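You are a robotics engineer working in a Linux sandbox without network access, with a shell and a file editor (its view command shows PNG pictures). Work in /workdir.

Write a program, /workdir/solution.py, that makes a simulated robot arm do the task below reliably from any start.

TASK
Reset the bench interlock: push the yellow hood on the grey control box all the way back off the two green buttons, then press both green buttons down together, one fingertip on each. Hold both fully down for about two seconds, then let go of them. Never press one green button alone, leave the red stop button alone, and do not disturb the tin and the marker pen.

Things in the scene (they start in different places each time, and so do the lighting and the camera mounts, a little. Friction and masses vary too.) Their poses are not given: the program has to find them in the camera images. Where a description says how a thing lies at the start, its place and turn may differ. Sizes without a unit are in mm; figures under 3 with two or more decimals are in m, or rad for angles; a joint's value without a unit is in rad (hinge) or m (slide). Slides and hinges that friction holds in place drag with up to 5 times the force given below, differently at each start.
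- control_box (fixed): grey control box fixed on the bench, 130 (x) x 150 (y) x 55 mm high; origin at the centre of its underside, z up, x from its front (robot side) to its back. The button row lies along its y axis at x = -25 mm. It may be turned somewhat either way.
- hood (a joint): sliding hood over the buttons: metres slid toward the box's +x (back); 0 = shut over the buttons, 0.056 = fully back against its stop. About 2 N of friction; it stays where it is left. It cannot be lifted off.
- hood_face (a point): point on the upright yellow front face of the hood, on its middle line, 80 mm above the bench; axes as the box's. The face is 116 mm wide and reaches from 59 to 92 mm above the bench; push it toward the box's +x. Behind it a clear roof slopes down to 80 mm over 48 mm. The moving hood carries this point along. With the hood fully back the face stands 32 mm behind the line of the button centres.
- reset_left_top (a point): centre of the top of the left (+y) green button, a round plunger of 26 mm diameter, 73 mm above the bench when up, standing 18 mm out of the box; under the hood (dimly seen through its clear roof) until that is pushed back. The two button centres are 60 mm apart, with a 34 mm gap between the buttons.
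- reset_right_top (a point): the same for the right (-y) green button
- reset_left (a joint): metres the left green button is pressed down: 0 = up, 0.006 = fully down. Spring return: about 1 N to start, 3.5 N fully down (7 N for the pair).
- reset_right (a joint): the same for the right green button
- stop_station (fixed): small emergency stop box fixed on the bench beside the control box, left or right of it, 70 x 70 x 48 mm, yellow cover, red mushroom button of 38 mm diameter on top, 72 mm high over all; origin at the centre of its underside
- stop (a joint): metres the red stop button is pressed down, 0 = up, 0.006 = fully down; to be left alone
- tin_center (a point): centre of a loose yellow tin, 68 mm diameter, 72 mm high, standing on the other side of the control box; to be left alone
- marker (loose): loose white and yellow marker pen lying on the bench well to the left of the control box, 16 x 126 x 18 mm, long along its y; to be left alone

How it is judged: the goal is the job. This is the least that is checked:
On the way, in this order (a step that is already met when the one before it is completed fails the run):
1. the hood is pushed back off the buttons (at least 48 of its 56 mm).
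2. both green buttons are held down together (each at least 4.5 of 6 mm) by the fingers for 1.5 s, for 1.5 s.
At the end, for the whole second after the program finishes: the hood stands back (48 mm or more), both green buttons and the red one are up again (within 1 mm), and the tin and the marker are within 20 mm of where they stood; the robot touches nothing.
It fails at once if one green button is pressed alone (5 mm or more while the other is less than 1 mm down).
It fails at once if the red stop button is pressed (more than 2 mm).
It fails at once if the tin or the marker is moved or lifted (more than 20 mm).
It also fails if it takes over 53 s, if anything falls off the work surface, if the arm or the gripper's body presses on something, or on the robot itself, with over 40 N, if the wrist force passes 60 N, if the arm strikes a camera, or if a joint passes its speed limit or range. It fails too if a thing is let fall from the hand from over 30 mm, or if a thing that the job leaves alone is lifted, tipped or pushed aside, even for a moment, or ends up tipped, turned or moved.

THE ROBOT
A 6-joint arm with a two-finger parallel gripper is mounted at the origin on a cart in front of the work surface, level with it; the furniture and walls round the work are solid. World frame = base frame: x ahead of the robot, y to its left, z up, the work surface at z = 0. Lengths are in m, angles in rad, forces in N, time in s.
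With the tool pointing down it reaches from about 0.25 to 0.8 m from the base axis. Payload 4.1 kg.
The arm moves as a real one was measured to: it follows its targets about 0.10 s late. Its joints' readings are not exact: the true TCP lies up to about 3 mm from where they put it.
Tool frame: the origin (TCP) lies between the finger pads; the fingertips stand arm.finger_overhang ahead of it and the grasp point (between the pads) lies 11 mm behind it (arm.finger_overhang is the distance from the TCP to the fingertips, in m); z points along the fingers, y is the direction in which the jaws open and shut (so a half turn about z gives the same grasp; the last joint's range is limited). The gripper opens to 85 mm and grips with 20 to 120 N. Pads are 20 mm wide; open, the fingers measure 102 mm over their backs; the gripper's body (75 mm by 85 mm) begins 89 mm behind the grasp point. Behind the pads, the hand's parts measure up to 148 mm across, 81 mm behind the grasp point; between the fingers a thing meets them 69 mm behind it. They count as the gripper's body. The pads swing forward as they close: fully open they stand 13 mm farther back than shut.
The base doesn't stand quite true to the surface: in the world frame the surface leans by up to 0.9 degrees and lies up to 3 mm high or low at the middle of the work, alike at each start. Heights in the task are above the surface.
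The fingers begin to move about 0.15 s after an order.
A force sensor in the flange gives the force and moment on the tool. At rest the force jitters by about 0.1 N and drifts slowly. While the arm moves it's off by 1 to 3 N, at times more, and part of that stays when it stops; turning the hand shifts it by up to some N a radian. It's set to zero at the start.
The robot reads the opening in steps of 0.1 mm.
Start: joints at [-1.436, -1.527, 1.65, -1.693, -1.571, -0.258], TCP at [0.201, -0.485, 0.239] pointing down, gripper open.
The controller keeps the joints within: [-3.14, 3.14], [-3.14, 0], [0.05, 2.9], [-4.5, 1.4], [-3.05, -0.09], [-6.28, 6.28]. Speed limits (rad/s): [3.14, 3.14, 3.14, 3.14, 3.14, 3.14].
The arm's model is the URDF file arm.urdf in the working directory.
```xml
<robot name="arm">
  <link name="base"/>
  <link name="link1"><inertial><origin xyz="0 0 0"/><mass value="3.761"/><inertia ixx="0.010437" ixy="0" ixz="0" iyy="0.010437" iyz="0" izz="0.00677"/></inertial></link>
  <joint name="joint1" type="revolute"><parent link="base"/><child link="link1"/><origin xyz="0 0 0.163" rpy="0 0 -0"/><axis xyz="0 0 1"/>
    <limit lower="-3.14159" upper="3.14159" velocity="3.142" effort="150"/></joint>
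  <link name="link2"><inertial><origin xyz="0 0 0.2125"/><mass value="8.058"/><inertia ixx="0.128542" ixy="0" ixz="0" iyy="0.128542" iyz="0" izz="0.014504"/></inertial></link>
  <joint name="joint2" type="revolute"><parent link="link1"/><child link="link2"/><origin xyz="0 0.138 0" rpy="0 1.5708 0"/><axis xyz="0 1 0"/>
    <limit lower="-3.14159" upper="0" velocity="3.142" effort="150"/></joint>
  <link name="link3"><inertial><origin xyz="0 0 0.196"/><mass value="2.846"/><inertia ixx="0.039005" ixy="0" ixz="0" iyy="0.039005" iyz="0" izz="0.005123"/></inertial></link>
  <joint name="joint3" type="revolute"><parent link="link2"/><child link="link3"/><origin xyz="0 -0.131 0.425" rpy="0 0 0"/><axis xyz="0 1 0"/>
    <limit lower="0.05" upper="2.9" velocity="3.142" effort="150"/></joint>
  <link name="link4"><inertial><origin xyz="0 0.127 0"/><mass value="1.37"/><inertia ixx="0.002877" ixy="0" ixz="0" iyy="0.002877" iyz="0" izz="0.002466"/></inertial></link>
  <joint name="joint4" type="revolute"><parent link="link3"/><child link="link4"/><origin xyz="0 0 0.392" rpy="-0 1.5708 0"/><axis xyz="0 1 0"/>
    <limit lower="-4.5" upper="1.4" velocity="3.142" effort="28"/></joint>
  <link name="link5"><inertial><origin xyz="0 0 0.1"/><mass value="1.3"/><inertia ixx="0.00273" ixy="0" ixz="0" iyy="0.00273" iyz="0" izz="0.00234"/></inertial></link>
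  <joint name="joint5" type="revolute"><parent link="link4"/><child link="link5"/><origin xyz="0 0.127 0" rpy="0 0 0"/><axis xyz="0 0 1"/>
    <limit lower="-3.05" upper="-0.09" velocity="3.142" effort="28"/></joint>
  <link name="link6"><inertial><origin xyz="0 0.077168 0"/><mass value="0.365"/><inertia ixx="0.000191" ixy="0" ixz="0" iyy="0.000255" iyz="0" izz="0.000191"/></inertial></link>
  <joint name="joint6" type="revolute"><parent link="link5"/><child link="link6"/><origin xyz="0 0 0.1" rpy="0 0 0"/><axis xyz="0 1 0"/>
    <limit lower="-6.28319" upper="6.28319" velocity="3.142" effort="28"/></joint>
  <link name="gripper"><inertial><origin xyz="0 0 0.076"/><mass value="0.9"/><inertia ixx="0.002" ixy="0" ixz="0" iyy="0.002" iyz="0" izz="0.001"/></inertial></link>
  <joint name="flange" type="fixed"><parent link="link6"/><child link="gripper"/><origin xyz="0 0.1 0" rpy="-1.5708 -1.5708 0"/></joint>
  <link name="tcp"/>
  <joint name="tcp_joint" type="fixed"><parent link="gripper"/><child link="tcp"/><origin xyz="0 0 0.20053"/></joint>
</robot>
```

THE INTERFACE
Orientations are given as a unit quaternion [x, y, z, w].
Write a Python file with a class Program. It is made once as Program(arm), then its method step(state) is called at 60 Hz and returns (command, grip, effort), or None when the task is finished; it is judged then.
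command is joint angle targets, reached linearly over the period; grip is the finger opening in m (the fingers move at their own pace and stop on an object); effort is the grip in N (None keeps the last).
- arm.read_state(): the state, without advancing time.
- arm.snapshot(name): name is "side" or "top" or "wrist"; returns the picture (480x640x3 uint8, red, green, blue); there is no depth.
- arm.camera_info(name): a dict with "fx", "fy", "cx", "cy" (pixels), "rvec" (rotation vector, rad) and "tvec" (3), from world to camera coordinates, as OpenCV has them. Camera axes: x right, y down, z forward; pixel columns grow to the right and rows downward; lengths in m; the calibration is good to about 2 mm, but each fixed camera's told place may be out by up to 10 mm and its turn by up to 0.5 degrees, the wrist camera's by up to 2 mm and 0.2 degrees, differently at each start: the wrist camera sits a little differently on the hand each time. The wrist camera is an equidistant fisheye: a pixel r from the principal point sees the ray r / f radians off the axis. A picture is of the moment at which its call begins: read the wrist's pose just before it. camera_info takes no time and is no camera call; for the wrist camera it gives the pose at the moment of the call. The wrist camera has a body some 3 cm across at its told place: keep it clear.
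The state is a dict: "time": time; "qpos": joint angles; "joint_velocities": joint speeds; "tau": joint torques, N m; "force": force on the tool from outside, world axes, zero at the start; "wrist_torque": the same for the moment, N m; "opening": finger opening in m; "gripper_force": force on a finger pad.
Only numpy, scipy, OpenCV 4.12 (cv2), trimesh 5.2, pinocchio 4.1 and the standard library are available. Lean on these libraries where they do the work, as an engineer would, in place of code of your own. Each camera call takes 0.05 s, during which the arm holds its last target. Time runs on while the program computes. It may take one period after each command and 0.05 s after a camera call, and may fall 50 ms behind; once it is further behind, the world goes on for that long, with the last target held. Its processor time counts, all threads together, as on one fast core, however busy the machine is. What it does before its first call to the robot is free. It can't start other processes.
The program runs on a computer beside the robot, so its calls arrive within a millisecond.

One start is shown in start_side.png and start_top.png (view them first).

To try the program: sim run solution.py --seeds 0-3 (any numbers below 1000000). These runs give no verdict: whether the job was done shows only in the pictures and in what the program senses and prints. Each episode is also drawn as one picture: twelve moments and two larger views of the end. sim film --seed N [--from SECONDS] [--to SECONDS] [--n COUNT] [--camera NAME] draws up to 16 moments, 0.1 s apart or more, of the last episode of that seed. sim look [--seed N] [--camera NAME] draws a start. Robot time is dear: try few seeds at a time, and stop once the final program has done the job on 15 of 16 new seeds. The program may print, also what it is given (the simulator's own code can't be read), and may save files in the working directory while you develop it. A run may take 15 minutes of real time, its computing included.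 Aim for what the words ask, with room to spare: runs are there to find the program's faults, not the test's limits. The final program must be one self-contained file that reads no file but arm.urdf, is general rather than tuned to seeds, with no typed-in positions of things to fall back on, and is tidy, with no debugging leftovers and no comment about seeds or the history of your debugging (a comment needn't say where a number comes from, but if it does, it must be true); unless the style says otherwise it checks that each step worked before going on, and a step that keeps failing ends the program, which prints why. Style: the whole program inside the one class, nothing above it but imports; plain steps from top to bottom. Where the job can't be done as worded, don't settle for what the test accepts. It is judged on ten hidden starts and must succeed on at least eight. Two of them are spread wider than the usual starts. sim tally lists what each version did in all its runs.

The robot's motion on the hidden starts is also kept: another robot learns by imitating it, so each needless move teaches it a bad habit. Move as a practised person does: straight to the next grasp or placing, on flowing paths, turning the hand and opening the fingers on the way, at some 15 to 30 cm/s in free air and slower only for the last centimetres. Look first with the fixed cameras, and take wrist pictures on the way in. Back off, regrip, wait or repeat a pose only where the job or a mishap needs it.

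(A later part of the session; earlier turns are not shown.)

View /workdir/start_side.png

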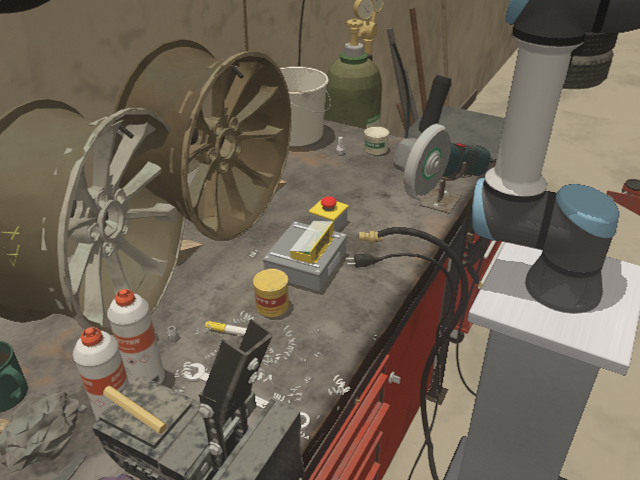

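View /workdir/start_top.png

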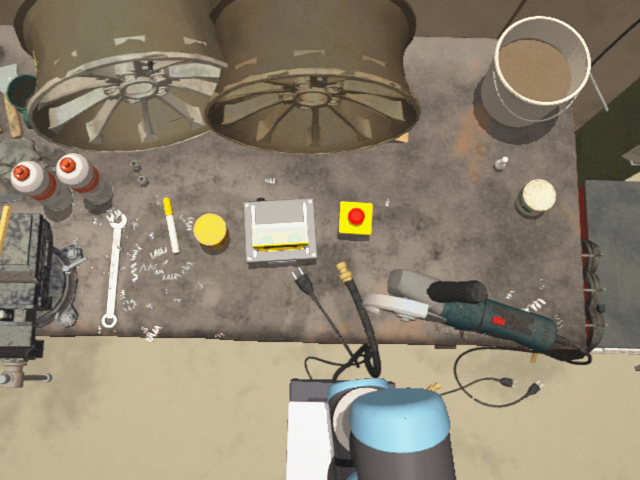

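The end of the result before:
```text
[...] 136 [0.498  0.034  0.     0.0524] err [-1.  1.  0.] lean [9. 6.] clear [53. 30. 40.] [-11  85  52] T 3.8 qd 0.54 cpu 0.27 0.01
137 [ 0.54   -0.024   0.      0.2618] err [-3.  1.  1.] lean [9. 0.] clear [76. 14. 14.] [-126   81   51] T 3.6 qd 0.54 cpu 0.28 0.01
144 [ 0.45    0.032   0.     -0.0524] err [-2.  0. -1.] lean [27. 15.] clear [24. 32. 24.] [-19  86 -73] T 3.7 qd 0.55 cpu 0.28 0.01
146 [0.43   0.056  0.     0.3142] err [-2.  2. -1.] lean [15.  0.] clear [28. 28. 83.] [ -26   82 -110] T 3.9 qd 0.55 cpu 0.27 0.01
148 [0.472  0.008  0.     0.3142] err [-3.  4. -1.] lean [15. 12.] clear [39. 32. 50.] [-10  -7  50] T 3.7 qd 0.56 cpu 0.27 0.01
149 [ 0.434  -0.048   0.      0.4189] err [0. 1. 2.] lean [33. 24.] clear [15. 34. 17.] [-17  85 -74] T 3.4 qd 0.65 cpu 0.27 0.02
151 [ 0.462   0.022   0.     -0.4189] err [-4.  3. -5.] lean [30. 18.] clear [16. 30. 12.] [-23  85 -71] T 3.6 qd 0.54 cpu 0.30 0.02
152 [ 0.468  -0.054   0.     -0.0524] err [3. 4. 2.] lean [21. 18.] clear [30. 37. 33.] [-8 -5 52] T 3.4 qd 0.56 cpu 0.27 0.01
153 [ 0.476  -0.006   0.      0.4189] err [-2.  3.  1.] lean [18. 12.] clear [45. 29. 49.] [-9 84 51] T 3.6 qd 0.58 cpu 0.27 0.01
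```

```bash
cd /workdir; cat > dev/tail.py <<'E'

import pickle, time, builtins
_Base = Program
class Program(_Base):
    def __init__(s, arm):
        s.log=[]; s.views=[]; s.notes=[]
        super().__init__(arm)
    def look(s,name):
        v=super().look(name); s.views.append((name,len(s.log),v,None if getattr(s,'box',None) is None else s.box.copy())); return v
    def step(s,st):
        c=super().step(st)
        if s.box is not None:
            pin.framesForwardKinematics(s.model,s.data,st['qpos'])
            w=s.data.oMf[s.tcp].act(s.nose)
            s.log.append(np.r_[st['time'],s.pose,s.frame(s.box).actInv(w),s.wrench(),st['opening'],st['gripper_force'],w])
        if c is None:
            tag='%d'%(time.time_ns()%10**9)
            print('tag',tag,'box',s.box.round(4),'leans',np.degrees([s.start_lean,s.press_lean]),[None if v[3] is None else v[3].round(4).tolist() for v in s.views])
            pickle.dump((np.array(s.log),s.views,s.box),open('dev/run_%s.pkl'%tag,'wb'))
        return c
E
cat > dev/plot.py <<'E'
import sys,pickle,numpy as np,cv2
rows=[]
for tag in sys.argv[1:]:
    L,V,box=pickle.load(open(f'dev/run_{tag}.pkl','rb'))
    t=L[:,0];im=np.full((480,1280,3),255,np.uint8)
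    sp=np.r_[0,np.linalg.norm(np.diff(L[:,18:21],axis=0),axis=1)/np.diff(t)]
    for y in range(0,41,5): cv2.line(im,(0,440-y*10),(1280,440-y*10),(220,220,220));cv2.putText(im,str(y),(0,440-y*10),0,.4,0)
    for k in range(int(t[-1])+1): cv2.putText(im,str(k),(int(k/t[-1]*1270),475),0,.4,0)
    for y,c in((-L[:,10],(0,0,255)),(L[:,12],(255,0,0)),(L[:,11],(0,180,0)),(L[:,13]*100,(200,0,200)),(sp*100,(0,0,0)),((L[:,9]-.06)*1000,(0,160,255))):
        cv2.polylines(im,[np.c_[t/t[-1]*1270,440-y*10].astype(np.int32)],False,c)
    rows.append(np.hstack([im,V[-1][2][1][...,::-1]]))
cv2.imwrite('dev/a.png',np.vstack(rows))
E
cat solution.py dev/tail.py > t.py; sim run t.py --seeds 3; sim run t.py --seeds 130; python3 dev/plot.py $(ls -tr dev/run_* | sed 's/.*run_//;s/.pkl//')
```

View /workdir/dev/a.png

```text
seed 3: ran (11.24 s, 0.07 s of it while the program computed)
  peaks (forces smoothed over 0.04 s; joint_speed as a share of its limit): {'wrist_N': 28.42, 'joint_speed': 0.17}
  printed:
    Done: the hood is back and both buttons were held down.
    tag 177080927 box [ 0.4579  0.1071 -0.0011  0.3759] leans [0. 0.] [None, [0.456, 0.1, 0.0, 0.3665], [0.4575, 0.1076, -0.0035, 0.3755], [0.4579, 0.1071, -0.0011, 0.3759]]
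seed 3 drawn, picture: /workdir/pics/film_15_3.png
1 run
seed 130: ran (10.97 s, 0.12 s of it while the program computed)
  peaks (forces smoothed over 0.04 s; joint_speed as a share of its limit): {'wrist_N': 21.01, 'joint_speed': 0.19}
  printed:
    Done: the hood is back and both buttons were held down.
    tag 397901763 box [ 0.4711 -0.0985 -0.0037  0.2001] leans [24. 18.] [None, [0.47, -0.086, 0.0, 0.2094], [0.471, -0.0988, -0.0043, 0.1988], [0.4711, -0.0985, -0.0037, 0.2001]]
seed 130 drawn, picture: /workdir/pics/film_16_130.png
1 run
```

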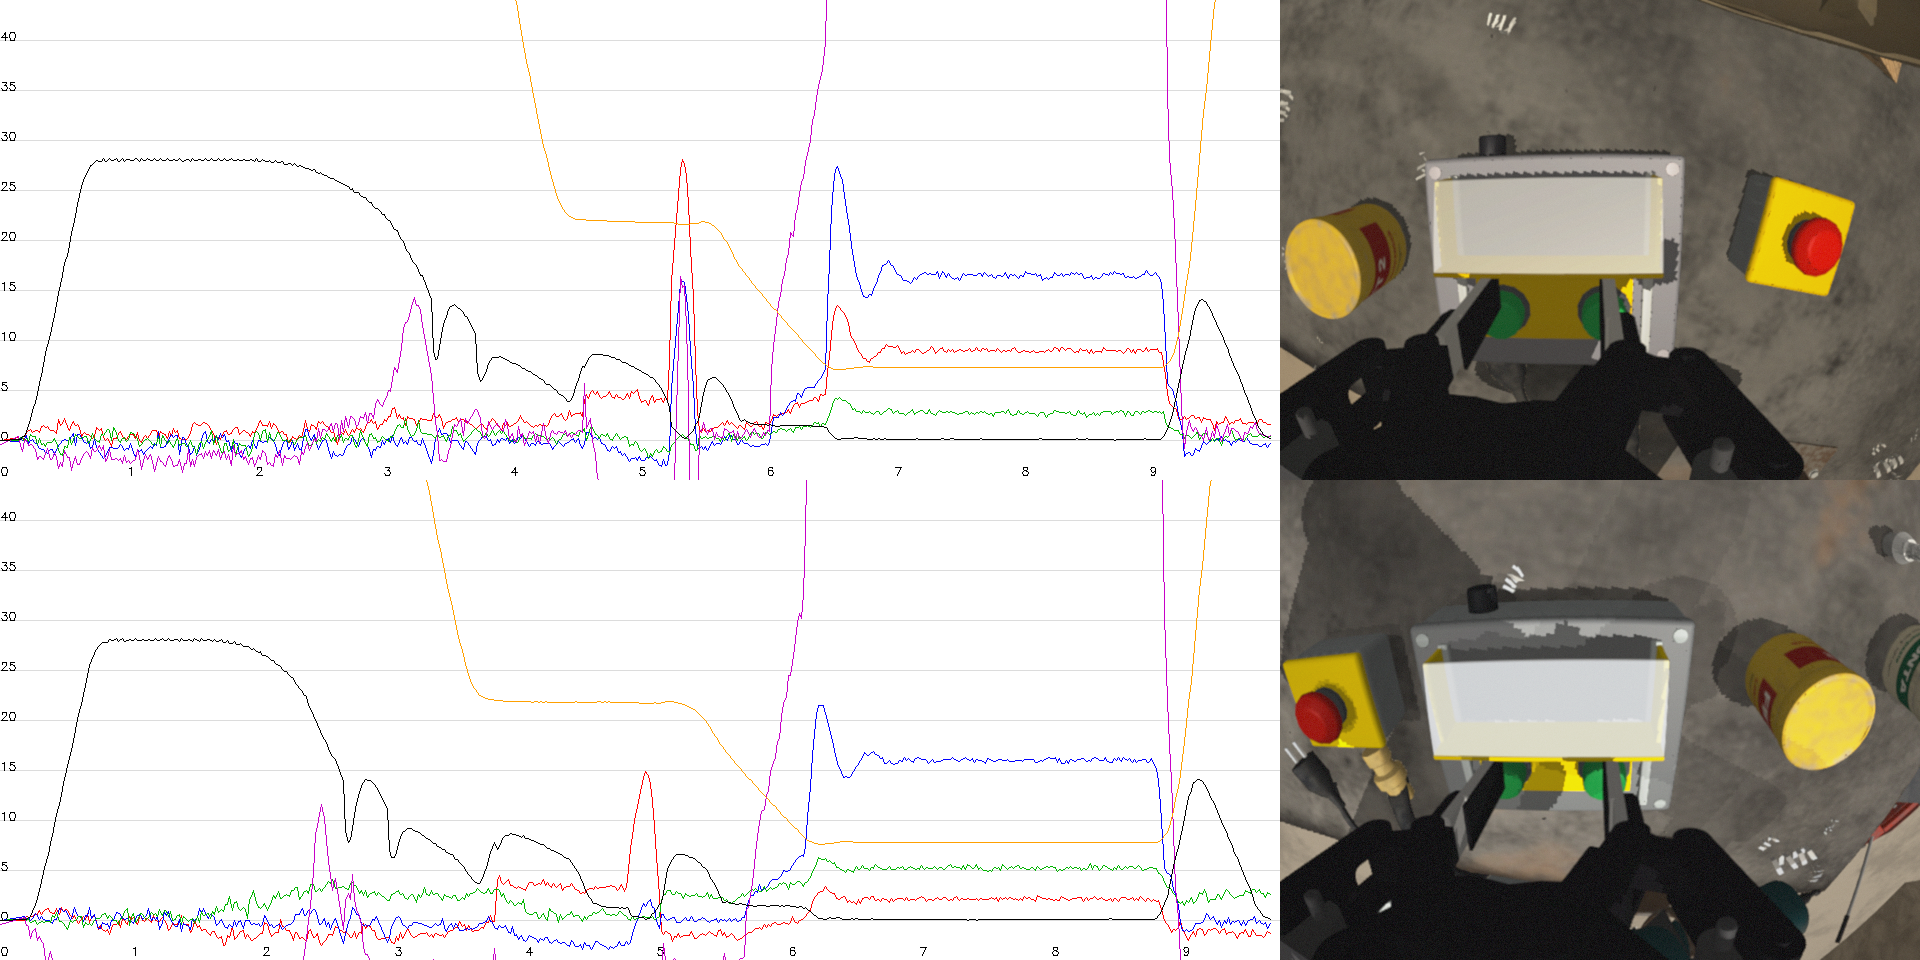

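```bash
cd /workdir; cat > dev/n.py <<'E'
import sys,pickle,numpy as np
np.set_printoptions(precision=2,suppress=True,linewidth=200)
for tag in sys.argv[1:]:
    L,V,box=pickle.load(open(f'dev/run_{tag}.pkl','rb'))
    k=V[-1][1];print(tag,'t cmdx cmdz x z | F | Mnose(Nmm) open gf')
    for r in np.r_[L[k-60:k-20:8],L[k-20:k+14:2],L[k+14:k+110:4],L[k+110:-40:30]]:
        l=r[5];arm=np.array([np.sin(l),0,np.cos(l)])*.205+[-.01,0,0]
        M=r[13:16]+np.cross(arm,r[10:13])
        print('%.2f'%r[0],r[[1,3,7,8,9]]*1000,r[10:13],(M*1000).round(),r[16]*1000,round(r[17],1))
E
python3 dev/n.py 177080927 397901763
```

View /workdir/pics/film_16_130.png

```text
177080927 t cmdx cmdz x z | F | Mnose(Nmm) open gf
4.26 [ -8.84  84.   -11.06   0.01  89.37] [-1.58  0.32 -0.34] [ -48. -289.   -8.] 52.03 0.0
4.39 [-4.   82.   -7.8   0.04 83.5 ] [-2.63  0.14 -0.42] [ -21. -498.   -1.] 52.03 0.0
4.53 [ 6.31 82.   -2.07  0.03 82.05] [-2.66  0.32  0.13] [ -56. -444.   -7.] 52.03 0.0
4.66 [17.87 82.    8.38 -0.02 81.95] [-4.51  0.55  0.27] [-127. -137.   26.] 52.03 1.3
4.79 [28.6  82.   19.65 -0.04 81.88] [-4.3  -0.1  -0.65] [-112. -115.   39.] 52.03 1.3
4.92 [38.19 82.   30.12 -0.07 81.82] [-4.14 -0.67 -2.13] [-129.  -98.   42.] 52.03 1.3
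4.96 [40.38 82.   32.56 -0.08 81.81] [-4.63 -0.52 -1.87] [-187. -209.   44.] 52.03 1.2
4.99 [42.49 82.   34.92 -0.08 81.8 ] [-5.06 -0.38 -2.02] [-234. -295.   32.] 52.03 1.2
5.03 [44.52 82.   37.22 -0.08 81.8 ] [-3.78 -1.14 -2.05] [-103.  -52.   44.] 52.03 1.2
5.06 [46.46 82.   39.42 -0.09 81.78] [-3.89 -1.14 -1.73] [-127.  -68.   39.] 52.03 1.2
5.09 [48.16 82.   41.54 -0.09 81.77] [-4.16 -1.4  -1.7 ] [ -95. -138.   45.] 52.03 1.2
5.12 [49.5  82.   43.57 -0.1  81.76] [-3.74 -1.12 -2.  ] [-155.  -61.   47.] 52.03 1.2
5.16 [50.49 82.   45.46 -0.11 81.75] [-4.09 -1.23 -2.46] [-146. -156.   45.] 52.03 1.2
5.19 [51.   82.   47.12 -0.11 81.75] [-3.72 -0.69 -1.98] [-272. -103.   45.] 52.03 1.2
5.22 [51.4  82.   48.48 -0.11 81.74] [-3.95 -1.1  -2.41] [-187. -192.   48.] 52.03 1.1
5.26 [51.43 82.   49.22 -0.13 81.7 ] [-15.83  -0.58   5.11] [ -66. 1034.  199.] 52.03 7.3
5.34 [50.6  82.   49.51 -0.15 81.54] [-28.01   0.58  15.85] [  33. 2082.  272.] 52.03 13.2
5.38 [49.1  81.97 49.48 -0.14 81.56] [-26.49   0.16  14.28] [  81. 1939.  261.] 52.03 12.4
5.41 [46.94 81.9  49.31 -0.21 81.61] [-19.19  -0.43   9.09] [ -38. 1371.  252.] 52.03 9.0
5.44 [44.66 81.75 48.9  -0.19 81.64] [-7.76 -1.06  1.06] [-252.  336.   72.] 52.03 3.3
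5.47 [42.44 81.53 48.23 -0.15 81.77] [-0.91  0.55 -0.81] [-103. -316.   -0.] 52.03 0.0
5.51 [40.31 81.2  46.88 -0.08 81.83] [-1.18  0.25 -0.91] [ -34. -300.   -6.] 52.03 0.0
5.54 [38.34 80.73 44.98 -0.05 81.72] [-0.94  0.13 -1.01] [ -22. -207.    5.] 52.03 0.0
5.61 [35.19 79.26 40.89 -0.02 81.16] [-1.27  0.11 -0.31] [ -15. -238.   -4.] 52.03 0.0
5.67 [34.02 77.35 37.32 -0.01 80.09] [-1.41 -0.06  0.32] [  24. -228.    2.] 52.03 0.0
5.74 [34.   76.25 35.07  0.   78.49] [-1.58  0.59  0.08] [-113. -256.   -6.] 52.03 0.0
5.81 [34.   75.25 34.31 -0.02 77.11] [-1.38  0.1   0.  ] [ -17. -266.   -8.] 52.03 0.0
5.88 [34.   74.25 34.07 -0.   75.94] [-1.32  0.62 -0.68] [-124. -254.  -12.] 52.03 0.0
5.94 [34.   73.25 34.02 -0.   74.89] [-1.31  0.53 -0.67] [-106. -259.   -7.] 52.03 0.0
6.01 [34.   72.25 34.01 -0.   73.88] [-1.65  0.71 -0.53] [-135. -336.    2.] 52.03 0.0
6.08 [34.   71.25 34.02 -0.01 72.91] [-2.4   0.76  2.2 ] [ -38. -162.    8.] 52.03 1.1
6.14 [34.   70.25 34.02 -0.01 71.96] [-2.76  1.02  2.63] [ -44. -112.   -2.] 52.03 1.5
6.21 [34.   69.25 34.02  0.   70.99] [-3.44  0.75  3.96] [  50. -111.   -3.] 52.03 1.9
6.28 [34.   68.28 34.02 -0.   70.03] [-3.64  1.08  4.28] [ 36. -24.  -4.] 52.03 2.3
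6.34 [34.   67.38 34.02 -0.   69.07] [-3.97  1.27  5.21] [40. 37.  1.] 52.03 2.6
6.41 [34.   66.5  34.02 -0.   68.16] [-3.82  1.76  5.9 ] [ -7. 191. -18.] 52.03 3.0
6.47 [34.   65.85 34.04  0.01 67.31] [-6.89  2.   13.53] [343. 327. -20.] 52.03 6.8
6.54 [34.   66.12 34.17 -0.05 67.04] [-13.06   4.11  27.02] [ 632. 1235.  -21.] 52.03 13.4
6.61 [34.   66.46 34.17 -0.03 67.09] [-12.67   3.98  24.47] [ 589. 1149.  -24.] 52.03 12.1
6.67 [34.   66.75 34.15 -0.03 67.2 ] [-10.13   3.02  18.76] [505. 787.  45.] 52.03 9.2
6.74 [34.   66.73 34.08 -0.   67.28] [-8.6   2.69 14.98] [362. 625.  45.] 52.03 7.3
6.81 [34.   66.56 34.11 -0.01 67.31] [-7.77  2.88 14.58] [246. 573.  47.] 52.03 7.0
6.88 [34.   66.47 34.13 -0.02 67.26] [-8.76  2.81 16.36] [379. 615.  44.] 52.03 8.0
6.94 [34.   66.54 34.13 -0.01 67.22] [-9.55  2.98 17.64] [430. 680.  46.] 52.03 8.7
7.01 [34.   66.62 34.14 -0.01 67.24] [-9.23  2.8  16.96] [443. 681.  52.] 52.03 8.4
7.08 [34.   66.61 34.12 -0.02 67.27] [-8.89  2.67 15.96] [397. 592.  52.] 52.03 7.9
7.14 [34.   66.56 34.13 -0.01 67.27] [-8.92  3.   15.86] [317. 554.  42.] 52.03 7.8
7.64 [34.   66.57 34.13 -0.01 67.25] [-9.24  2.72 16.45] [419. 593.  45.] 52.03 8.2
8.14 [34.   66.59 34.14 -0.02 67.26] [-8.83  2.78 16.6 ] [396. 644.  49.] 52.03 8.0
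8.64 [34.   66.56 34.13 -0.02 67.25] [-9.3   2.8  16.68] [402. 576.  48.] 52.03 8.1
9.14 [34.   71.24 34.03  0.01 67.6 ] [-4.69  1.36  5.7 ] [69. 10. 49.] 52.03 3.2
397901763 t cmdx cmdz x z | F | Mnose(Nmm) open gf
3.83 [12.02 82.    2.29  0.02 81.9 ] [-3.57  2.66 -0.79] [-765.  -42.  291.] 52.03 2.0
3.97 [22.92 82.   13.59 -0.07 81.83] [-3.13  1.59 -1.55] [-730.  -23.  259.] 52.03 1.8
4.10 [32.75 82.   24.25 -0.11 81.8 ] [-3.69  0.16 -2.28] [-537.  -59.  157.] 52.03 1.8
4.23 [41.31 82.   33.83 -0.14 81.79] [-3.23  0.57 -1.95] [-685.   37.  198.] 52.03 1.8
4.37 [47.25 82.   42.05 -0.16 81.79] [-3.3   0.38 -2.2 ] [-676.   15.  194.] 52.03 1.8
4.50 [48.95 82.   46.78 -0.17 81.8 ] [-3.12  0.41 -2.91] [-730.   65.  198.] 52.03 1.7
4.53 [49.35 82.   47.34 -0.17 81.79] [-3.36  0.69 -2.15] [-788.  -10.  217.] 52.03 1.7
4.57 [49.75 82.   47.84 -0.18 81.8 ] [-3.27  0.9  -2.31] [-826.   10.  248.] 52.03 1.7
4.60 [50.15 82.   48.27 -0.18 81.8 ] [-3.28  0.88 -2.66] [-834.   39.  237.] 52.03 1.7
4.63 [50.55 82.   48.69 -0.17 81.8 ] [-3.37  0.56 -2.91] [-759.   29.  212.] 52.03 1.7
4.67 [50.95 82.   49.1  -0.17 81.79] [-3.32  0.52 -2.82] [-748.   23.  211.] 52.03 1.7
4.70 [51.35 82.   49.52 -0.17 81.79] [-2.93  0.55 -2.55] [-749.   88.  213.] 52.03 1.7
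4.73 [51.75 82.   49.93 -0.17 81.79] [-3.52  0.78 -2.56] [-765.  -13.  203.] 52.03 1.7
4.77 [52.15 82.   50.33 -0.17 81.79] [-3.27  0.4  -2.18] [-698.    8.  188.] 52.03 1.7
4.80 [52.55 82.   50.61 -0.17 81.78] [-7.13 -0.02 -2.24] [-687.  304.  186.] 52.03 3.5
4.83 [52.58 82.   50.73 -0.18 81.73] [-9.98  0.06 -0.71] [-700.  533.  171.] 52.03 5.0
4.92 [51.75 82.   50.92 -0.19 81.68] [-14.81   0.3    1.37] [-683. 1085.  138.] 52.03 7.7
4.95 [50.25 81.99 50.9  -0.23 81.68] [-13.57   0.28   2.08] [-676.  965.  137.] 52.03 7.2
4.98 [48.09 81.95 50.68 -0.31 81.7 ] [-9.33  0.06  1.13] [-714.  580.  172.] 52.03 5.1
5.02 [45.78 81.89 50.25 -0.27 81.69] [-2.41  0.38 -0.81] [-706.  -70.  200.] 52.03 1.6
5.05 [43.49 81.8  49.53 -0.19 81.78] [1.48 2.55 0.57] [-521. -368.  175.] 52.03 0.0
5.08 [41.23 81.67 48.04 -0.11 81.84] [ 1.29  2.95 -0.02] [-632. -300.  193.] 52.03 0.0
5.12 [39.03 81.5  46.08 -0.07 81.83] [2.12 2.57 0.25] [-552. -105.  152.] 52.03 0.0
5.18 [34.84 81.   41.76 -0.02 81.64] [ 1.78  2.66 -0.21] [-574. -140.  180.] 52.03 0.0
5.25 [31.11 80.2  37.48 -0.02 81.28] [ 1.57  2.34 -0.  ] [-514. -165.  158.] 52.03 0.0
5.32 [28.21 78.93 33.51 -0.02 80.67] [1.66 2.38 0.09] [-517. -150.  166.] 52.03 0.0
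5.38 [27.01 77.22 30.17 -0.02 79.67] [ 1.39  2.71 -0.11] [-573. -166.  181.] 52.03 0.0
5.45 [27.   76.25 28.02 -0.01 78.27] [1.68 2.19 0.15] [-467. -123.  143.] 52.03 0.0
5.52 [27.   75.25 27.28 -0.03 77.05] [1.24 1.92 0.05] [-408. -246.  136.] 52.03 0.0
5.58 [27.   74.25 27.06 -0.   75.92] [1.53 1.85 0.04] [-411. -203.  117.] 52.03 0.0
5.65 [27.   73.25 27.01  0.   74.89] [1.72 2.62 0.21] [-548. -190.  174.] 52.03 0.0
5.72 [27.   72.25 27.02 -0.02 73.91] [1.25 3.06 2.42] [-567. -168.  192.] 52.03 1.1
5.78 [27.   71.25 27.03 -0.03 72.98] [0.78 2.89 3.51] [-467. -187.  160.] 52.03 1.4
5.85 [27.   70.25 27.03 -0.03 72.03] [0.43 3.04 3.49] [-465. -115.  158.] 52.03 1.8
5.92 [27.   69.29 27.03 -0.03 71.06] [0.49 3.34 4.07] [-473.  -15.  163.] 52.03 2.1
5.98 [27.   68.39 27.03 -0.03 70.13] [0.32 3.51 4.88] [-461.   25.  153.] 52.03 2.5
6.05 [27.   67.53 27.03 -0.03 69.22] [0.17 3.5  5.79] [-411.   51.  133.] 52.03 2.9
6.12 [27.   66.76 27.03 -0.04 68.38] [-0.14  3.32  6.37] [-323.   75.  112.] 52.03 3.2
6.18 [27.   66.43 27.07 -0.07 67.74] [-1.79  4.81 16.47] [-33. 452.  80.] 52.03 8.2
6.25 [27.   66.73 27.12 -0.12 67.58] [-2.87  6.03 21.46] [ 91. 822.  59.] 52.03 10.8
6.32 [27.   67.04 27.12 -0.11 67.67] [-2.88  5.99 19.  ] [  3. 709.  71.] 52.03 9.5
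6.38 [27.   67.09 27.09 -0.09 67.79] [-2.08  5.24 15.4 ] [-41. 597.  87.] 52.03 7.7
6.45 [27.   66.97 27.1  -0.08 67.82] [-1.74  5.1  14.26] [-89. 528.  95.] 52.03 7.1
6.52 [27.   66.87 27.09 -0.08 67.78] [-1.59  5.31 15.37] [-97. 596.  94.] 52.03 7.6
6.58 [27.   66.88 27.1  -0.09 67.74] [-2.24  5.12 16.72] [  9. 573.  73.] 52.03 8.3
6.65 [27.   66.94 27.11 -0.09 67.74] [-2.36  5.11 16.89] [ 32. 566.  63.] 52.03 8.3
6.72 [27.   66.97 27.11 -0.09 67.77] [-2.15  5.07 16.25] [ 10. 564.  65.] 52.03 8.0
7.22 [27.   66.92 27.1  -0.09 67.76] [-1.92  5.42 16.  ] [-65. 627.  91.] 52.03 8.0
7.72 [27.   66.93 27.1  -0.08 67.76] [-2.06  5.13 15.86] [-11. 575.  85.] 52.03 8.0
8.22 [27.   66.93 27.09 -0.09 67.75] [-2.29  5.27 16.  ] [-39. 540.  85.] 52.03 8.0
8.72 [27.   66.94 27.1  -0.08 67.76] [-1.87  5.01 16.07] [ -1. 605.  73.] 52.03 7.9
```

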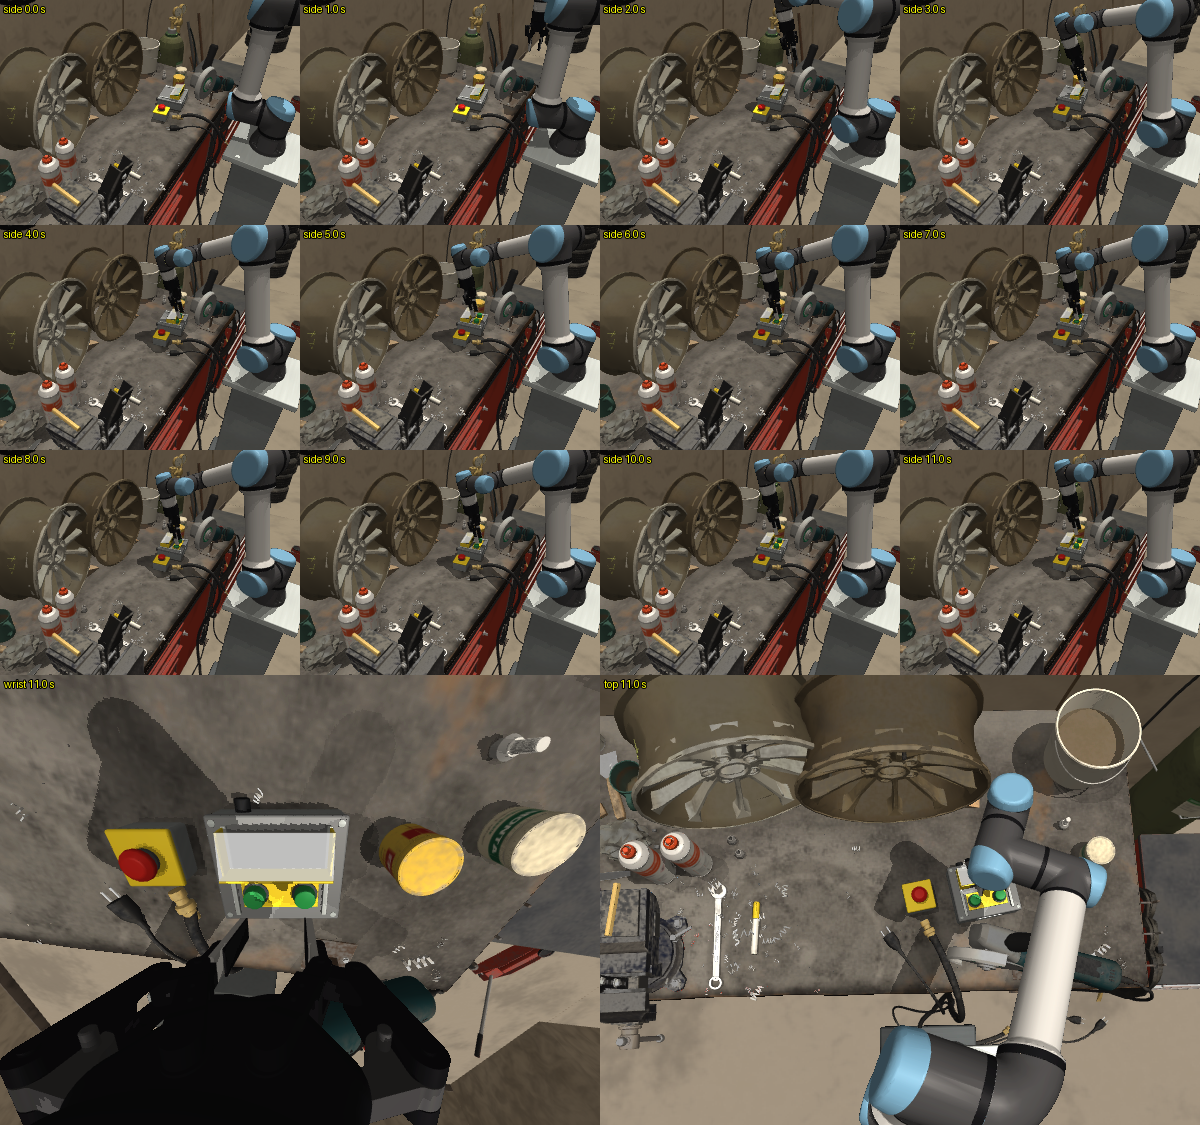

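```bash
cd /workdir; cat > dev/n2.py <<'E'
import sys,pickle,numpy as np,cv2
from off0 import *
ims=[]
for tag in sys.argv[1:]:
    L,V,box=pickle.load(open(f'dev/run_{tag}.pkl','rb'))
    k=V[-1][1];i=np.argmax(L[:,17]>0);print(tag);print(np.c_[L[i-3:i+5,7]*1000,L[i-3:i+5,17]].T)
    j=k+20+np.argmax(L[k+20:,17]>0);b=L[j-15:j-1,10:16].mean(0)
    print('push lever',np.polyfit(L[k-6:k+5,10],L[k-6:k+5,14]+.01*L[k-6:k+5,12],1)[0])
    W=L[:,10:16]-b;l=L[j,5];arm=np.array([np.sin(l),0,np.cos(l)])*.305+[-.01,0,0];M=W[:,3:]+np.cross(arm,W[:,:3])
    print(np.c_[L[:,9]*1000,2*L[:,17],W[:,:3],M*1000][np.r_[j-2:j+36,j+40:len(L):15]].round(2))
    p=Program(a);p.box=box;print('face now',p.frame(box).actInv(p.face_from_wrist(V[-1][2],.056)[:3]) if p.face_from_wrist(V[-1][2],.056) is not None else None)
    for v in (V[-2],V[-1]):
        im=p.plan_view('wrist',v[2],box,np.arange(.09,-.03,-.00025),np.arange(.08,-.08,-.00025),.073).astype(np.uint8)
        for y in(200,440): cv2.circle(im,(y,int((.09-.024)/.00025)),52,(255,0,255))
        ims.append(im)
cv2.imwrite('dev/a.png',np.vstack([np.hstack(ims[i:i+2]) for i in range(0,len(ims),2)])[...,::-1])
E
sed -n '1,11p' dev/off.py > dev/off0.py; python3 dev/n2.py 177080927 397901763
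```

View /workdir/dev/a.png

```text
177080927
[[-3.0717 -2.066  -0.9392  0.2848  1.4986  2.7812  4.1309  5.5225]
 [ 0.      0.      0.      0.0308  0.83    1.1123  1.1946  1.2596]]
push lever -0.2999949867977141
[[  74.12    0.     -0.26    0.37    0.09 -114.69  -89.79   -3.64]
 [  73.88    0.     -0.2     0.34   -0.07  -99.65  -76.11    7.48]
 [  73.62    0.01   -0.22    0.22    0.24  -64.35  -77.59    3.67]
 [  73.38    0.96   -0.52    0.27    1.39  -18.56  -77.16    6.69]
 [  73.14    2.02   -1.1     0.49    2.67  -63.    -81.46    5.45]
 [  72.91    2.2    -0.94    0.4     2.66   -7.96   23.34   13.45]
 [  72.68    2.39   -1.1     0.71    2.73  -86.81   -7.11    9.25]
 [  72.45    2.58   -1.13    0.78    3.2   -98.19   26.52   11.28]
 [  72.2     2.77   -1.24    0.7     2.9   -60.23   19.83    6.31]
 [  71.96    2.97   -1.31    0.65    3.09  -40.24   36.47    3.32]
 [  71.72    3.16   -1.31    0.51    3.52   19.55   71.91    2.56]
 [  71.48    3.35   -1.56    0.67    3.93  -24.44   29.62    0.41]
 [  71.24    3.55   -1.2     0.8     4.26  -42.9   162.32    1.99]
 [  70.99    3.74   -1.99    0.38    4.41   81.71  -29.84    2.36]
 [  70.75    3.94   -2.18    0.92    4.31  -62.11  -65.96   -4.42]
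 [  70.51    4.14   -2.31    0.87    5.07  -40.23  -62.32    2.54]
 [  70.26    4.33   -1.79    1.      4.98  -64.78  128.88   -3.12]
 [  70.03    4.53   -2.18    0.71    4.74   34.12   37.97    1.58]
 [  69.79    4.72   -2.16    0.97    5.34  -39.06   83.83    3.6 ]
 [  69.54    4.91   -2.3     1.03    5.66  -42.87   66.22   -1.92]
 [  69.31    5.1    -2.43    1.09    5.66  -51.94   58.71   -6.62]
 [  69.07    5.29   -2.52    0.9     5.66   19.63   64.92    7.1 ]
 [  68.84    5.48   -2.48    1.07    5.69  -13.8   102.83   12.11]
 [  68.61    5.66   -2.76    1.36    5.69  -95.44   49.26  -10.62]
 [  68.38    5.84   -2.74    1.26    6.14  -47.87   86.91    0.02]
 [  68.16    6.02   -2.37    1.39    6.36  -76.37  234.43  -11.85]
 [  67.94    6.2    -3.06    1.03    6.65   41.03   51.66  -10.43]
 [  67.72    6.38   -3.04    1.31    6.86  -34.27  100.05  -16.75]
 [  67.51    7.07   -3.1     1.17    7.52   35.82  123.04  -12.76]
 [  67.31   13.69   -5.43    1.63   13.98  248.92   63.47  -14.8 ]
 [  67.2    17.6    -6.87    2.14   18.15  341.15  239.42    3.32]
 [  67.11   22.36   -9.07    2.74   23.29  363.48  320.1    -5.09]
 [  67.06   25.23  -10.87    3.49   25.9   298.71  285.67  -17.35]
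 [  67.04   26.76  -11.61    3.74   27.47  327.09  353.93  -15.46]
 [  67.04   27.06  -12.03    3.69   27.84  375.25  333.44  -23.82]
 [  67.04   26.55  -11.82    3.88   27.23  311.09  380.53  -25.47]
 [  67.07   25.52  -11.36    3.6    26.43  368.62  412.97   -8.56]
 [  67.09   24.29  -11.22    3.61   24.92  297.58  307.3   -18.38]
 [  67.22   17.41   -8.41    2.83   18.06  202.42  178.54   45.08]
 [  67.22   17.43   -8.1     2.61   18.09  237.8   150.68   52.18]
 [  67.25   16.     -7.58    2.49   16.78  198.04  114.92   55.01]
 [  67.26   16.02   -7.4     2.52   16.8   194.72  180.61   46.58]
 [  67.25   16.27   -7.72    2.43   16.83  236.47  110.58   51.13]
 [  67.25   16.15   -7.77    2.23   17.02  286.67   75.82   52.58]
 [  67.26   15.95   -7.5     1.92   16.71  366.62  128.41   56.13]
 [  67.25   16.25   -7.27    2.56   17.05  181.14  250.45   53.08]
 [  67.25   16.44   -7.51    2.5    17.17  223.64  188.02   46.91]
 [  67.24   16.22   -7.41    2.48   16.99  214.34  202.96   46.82]
 [  68.9     5.17   -1.74    0.6     4.8    25.34  -50.12   63.92]
 [  95.01    0.     -0.59    0.28    0.03  -80.1  -186.26    4.93]
 [ 120.24    0.     -0.47   -0.18    0.48   55.6  -140.9    -3.41]
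 [ 126.54    0.     -0.12   -0.01    0.11    0.93  -35.27    1.51]]
face now [ 0.0474  0.0003 -0.0023]
397901763
[[-6.4284 -5.3146 -4.1019 -2.8108 -1.6344 -0.4025  0.9095  2.2858]
 [ 0.      0.      0.      0.9062  1.8396  2.1016  2.0504  2.0347]]
push lever -0.31097591469241037
[[  75.15    0.      0.32    0.3    -0.04  -80.84   66.38   15.74]
 [  74.89    0.      0.21    0.53    0.22 -145.76    2.44   53.69]
 [  74.63    0.      0.07    0.25    0.22  -64.62  -40.93   33.94]
 [  74.39    1.06   -0.07    0.5     1.05  -90.74  -68.95   44.93]
 [  74.15    1.62   -0.28    0.64    1.83 -129.61 -133.46   58.89]
 [  73.91    2.1    -0.27    0.97    2.44 -206.34  -89.91   85.13]
 [  73.69    2.22   -0.5     0.9     2.45 -171.4  -118.52   63.67]
 [  73.46    2.41   -0.68    1.01    2.89 -181.68 -174.69   80.15]
 [  73.22    2.59   -0.67    0.89    2.78 -129.21 -129.47   54.95]
 [  72.98    2.78   -0.73    0.8     3.53  -90.38 -186.32   47.83]
 [  72.74    2.97   -0.55    0.74    2.98  -60.42  -49.64   35.46]
 [  72.49    3.15   -1.06    1.21    3.12 -195.43 -170.84   75.91]
 [  72.26    3.34   -0.79    0.72    3.26  -40.45  -75.76   25.34]
 [  72.03    3.53   -1.09    0.95    3.51 -102.99 -147.3    51.15]
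 [  71.79    3.72   -0.89    1.11    3.91 -128.69 -102.73   62.47]
 [  71.55    3.91   -1.14    0.96    4.04  -80.4  -159.05   39.89]
 [  71.3     4.1    -1.24    1.17    4.05 -131.11 -157.4    71.05]
 [  71.06    4.29   -1.02    1.25    4.09 -139.4   -58.93   65.07]
 [  70.83    4.47   -1.05    1.61    4.28 -239.19  -57.62   97.54]
 [  70.59    4.66   -1.21    1.49    4.47 -182.42  -98.71   78.56]
 [  70.36    4.84   -1.27    1.71    4.93 -233.56 -115.21   95.59]
 [  70.13    5.03   -1.2     1.42    4.89 -143.23  -60.26   60.28]
 [  69.89    5.21   -1.05    0.98    4.99    4.19   -3.51    8.41]
 [  69.67    5.39   -1.23    1.65    5.06 -188.72  -18.97   71.7 ]
 [  69.45    5.56   -1.83    1.51    5.47 -134.88 -209.98   62.  ]
 [  69.22    5.74   -1.35    1.41    5.81  -92.36  -77.26   39.81]
 [  69.01    5.91   -1.13    1.73    6.15 -159.45    1.28   64.5 ]
 [  68.79    6.08   -1.44    1.81    6.34 -172.84  -84.1    68.58]
 [  68.58    6.24   -1.53    1.59    6.44 -114.29  -95.42   46.64]
 [  68.38    6.41   -1.66    1.23    6.39   12.2   -99.98   13.06]
 [  68.17    7.65   -1.86    1.67    7.37  -50.99 -131.31   40.75]
 [  67.99   10.7    -2.13    1.77   10.25   97.48 -132.1    19.39]
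 [  67.85   13.3    -2.42    2.14   13.23  165.94 -106.99   26.61]
 [  67.74   16.49   -3.3     2.72   16.49  161.53 -192.18   27.13]
 [  67.67   18.67   -3.76    3.08   18.68  216.13 -152.75   18.44]
 [  67.62   20.25   -3.94    3.52   20.58  179.2  -114.96   23.97]
 [  67.6    21.21   -4.28    4.13   21.44   81.75 -124.52   51.42]
 [  67.58   21.53   -4.39    3.94   21.48  169.2   -79.69   43.64]
 [  67.7    18.01   -4.13    3.53   17.98  144.99  -88.39   42.64]
 [  67.74   16.53   -3.76    3.03   16.73  173.91 -121.71   29.59]
 [  67.77   15.7    -3.66    3.13   15.64  101.68 -114.01   49.27]
 [  67.76   15.92   -3.55    3.02   15.85  146.91  -61.75   40.94]
 [  67.76   15.99   -3.61    3.36   16.17   51.14  -91.83   60.82]
 [  67.76   15.92   -3.81    3.02   15.97  150.1  -151.02   39.38]
 [  67.76   15.99   -3.76    2.99   16.02  162.11 -132.41   30.48]
 [  67.76   15.89   -3.91    2.9    15.66  182.88 -154.05   29.07]
 [  67.76   16.01   -3.87    3.32   16.24   67.64 -173.63   60.43]
 [  67.77   15.93   -3.54    3.08   15.99  124.83  -74.06   37.95]
 [  67.96   11.69   -2.84    2.43   11.45   64.63  -58.41   52.2 ]
 [  86.11    0.     -0.37   -0.49   -0.87  120.26  -41.31  -33.07]
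 [ 115.6     0.     -0.09    0.95   -0.36 -320.14    4.97  114.51]
 [ 126.64    0.      0.01    0.92   -0.02 -283.52  -13.78   98.85]]
face now [ 0.0519 -0.0002 -0.0005]
```

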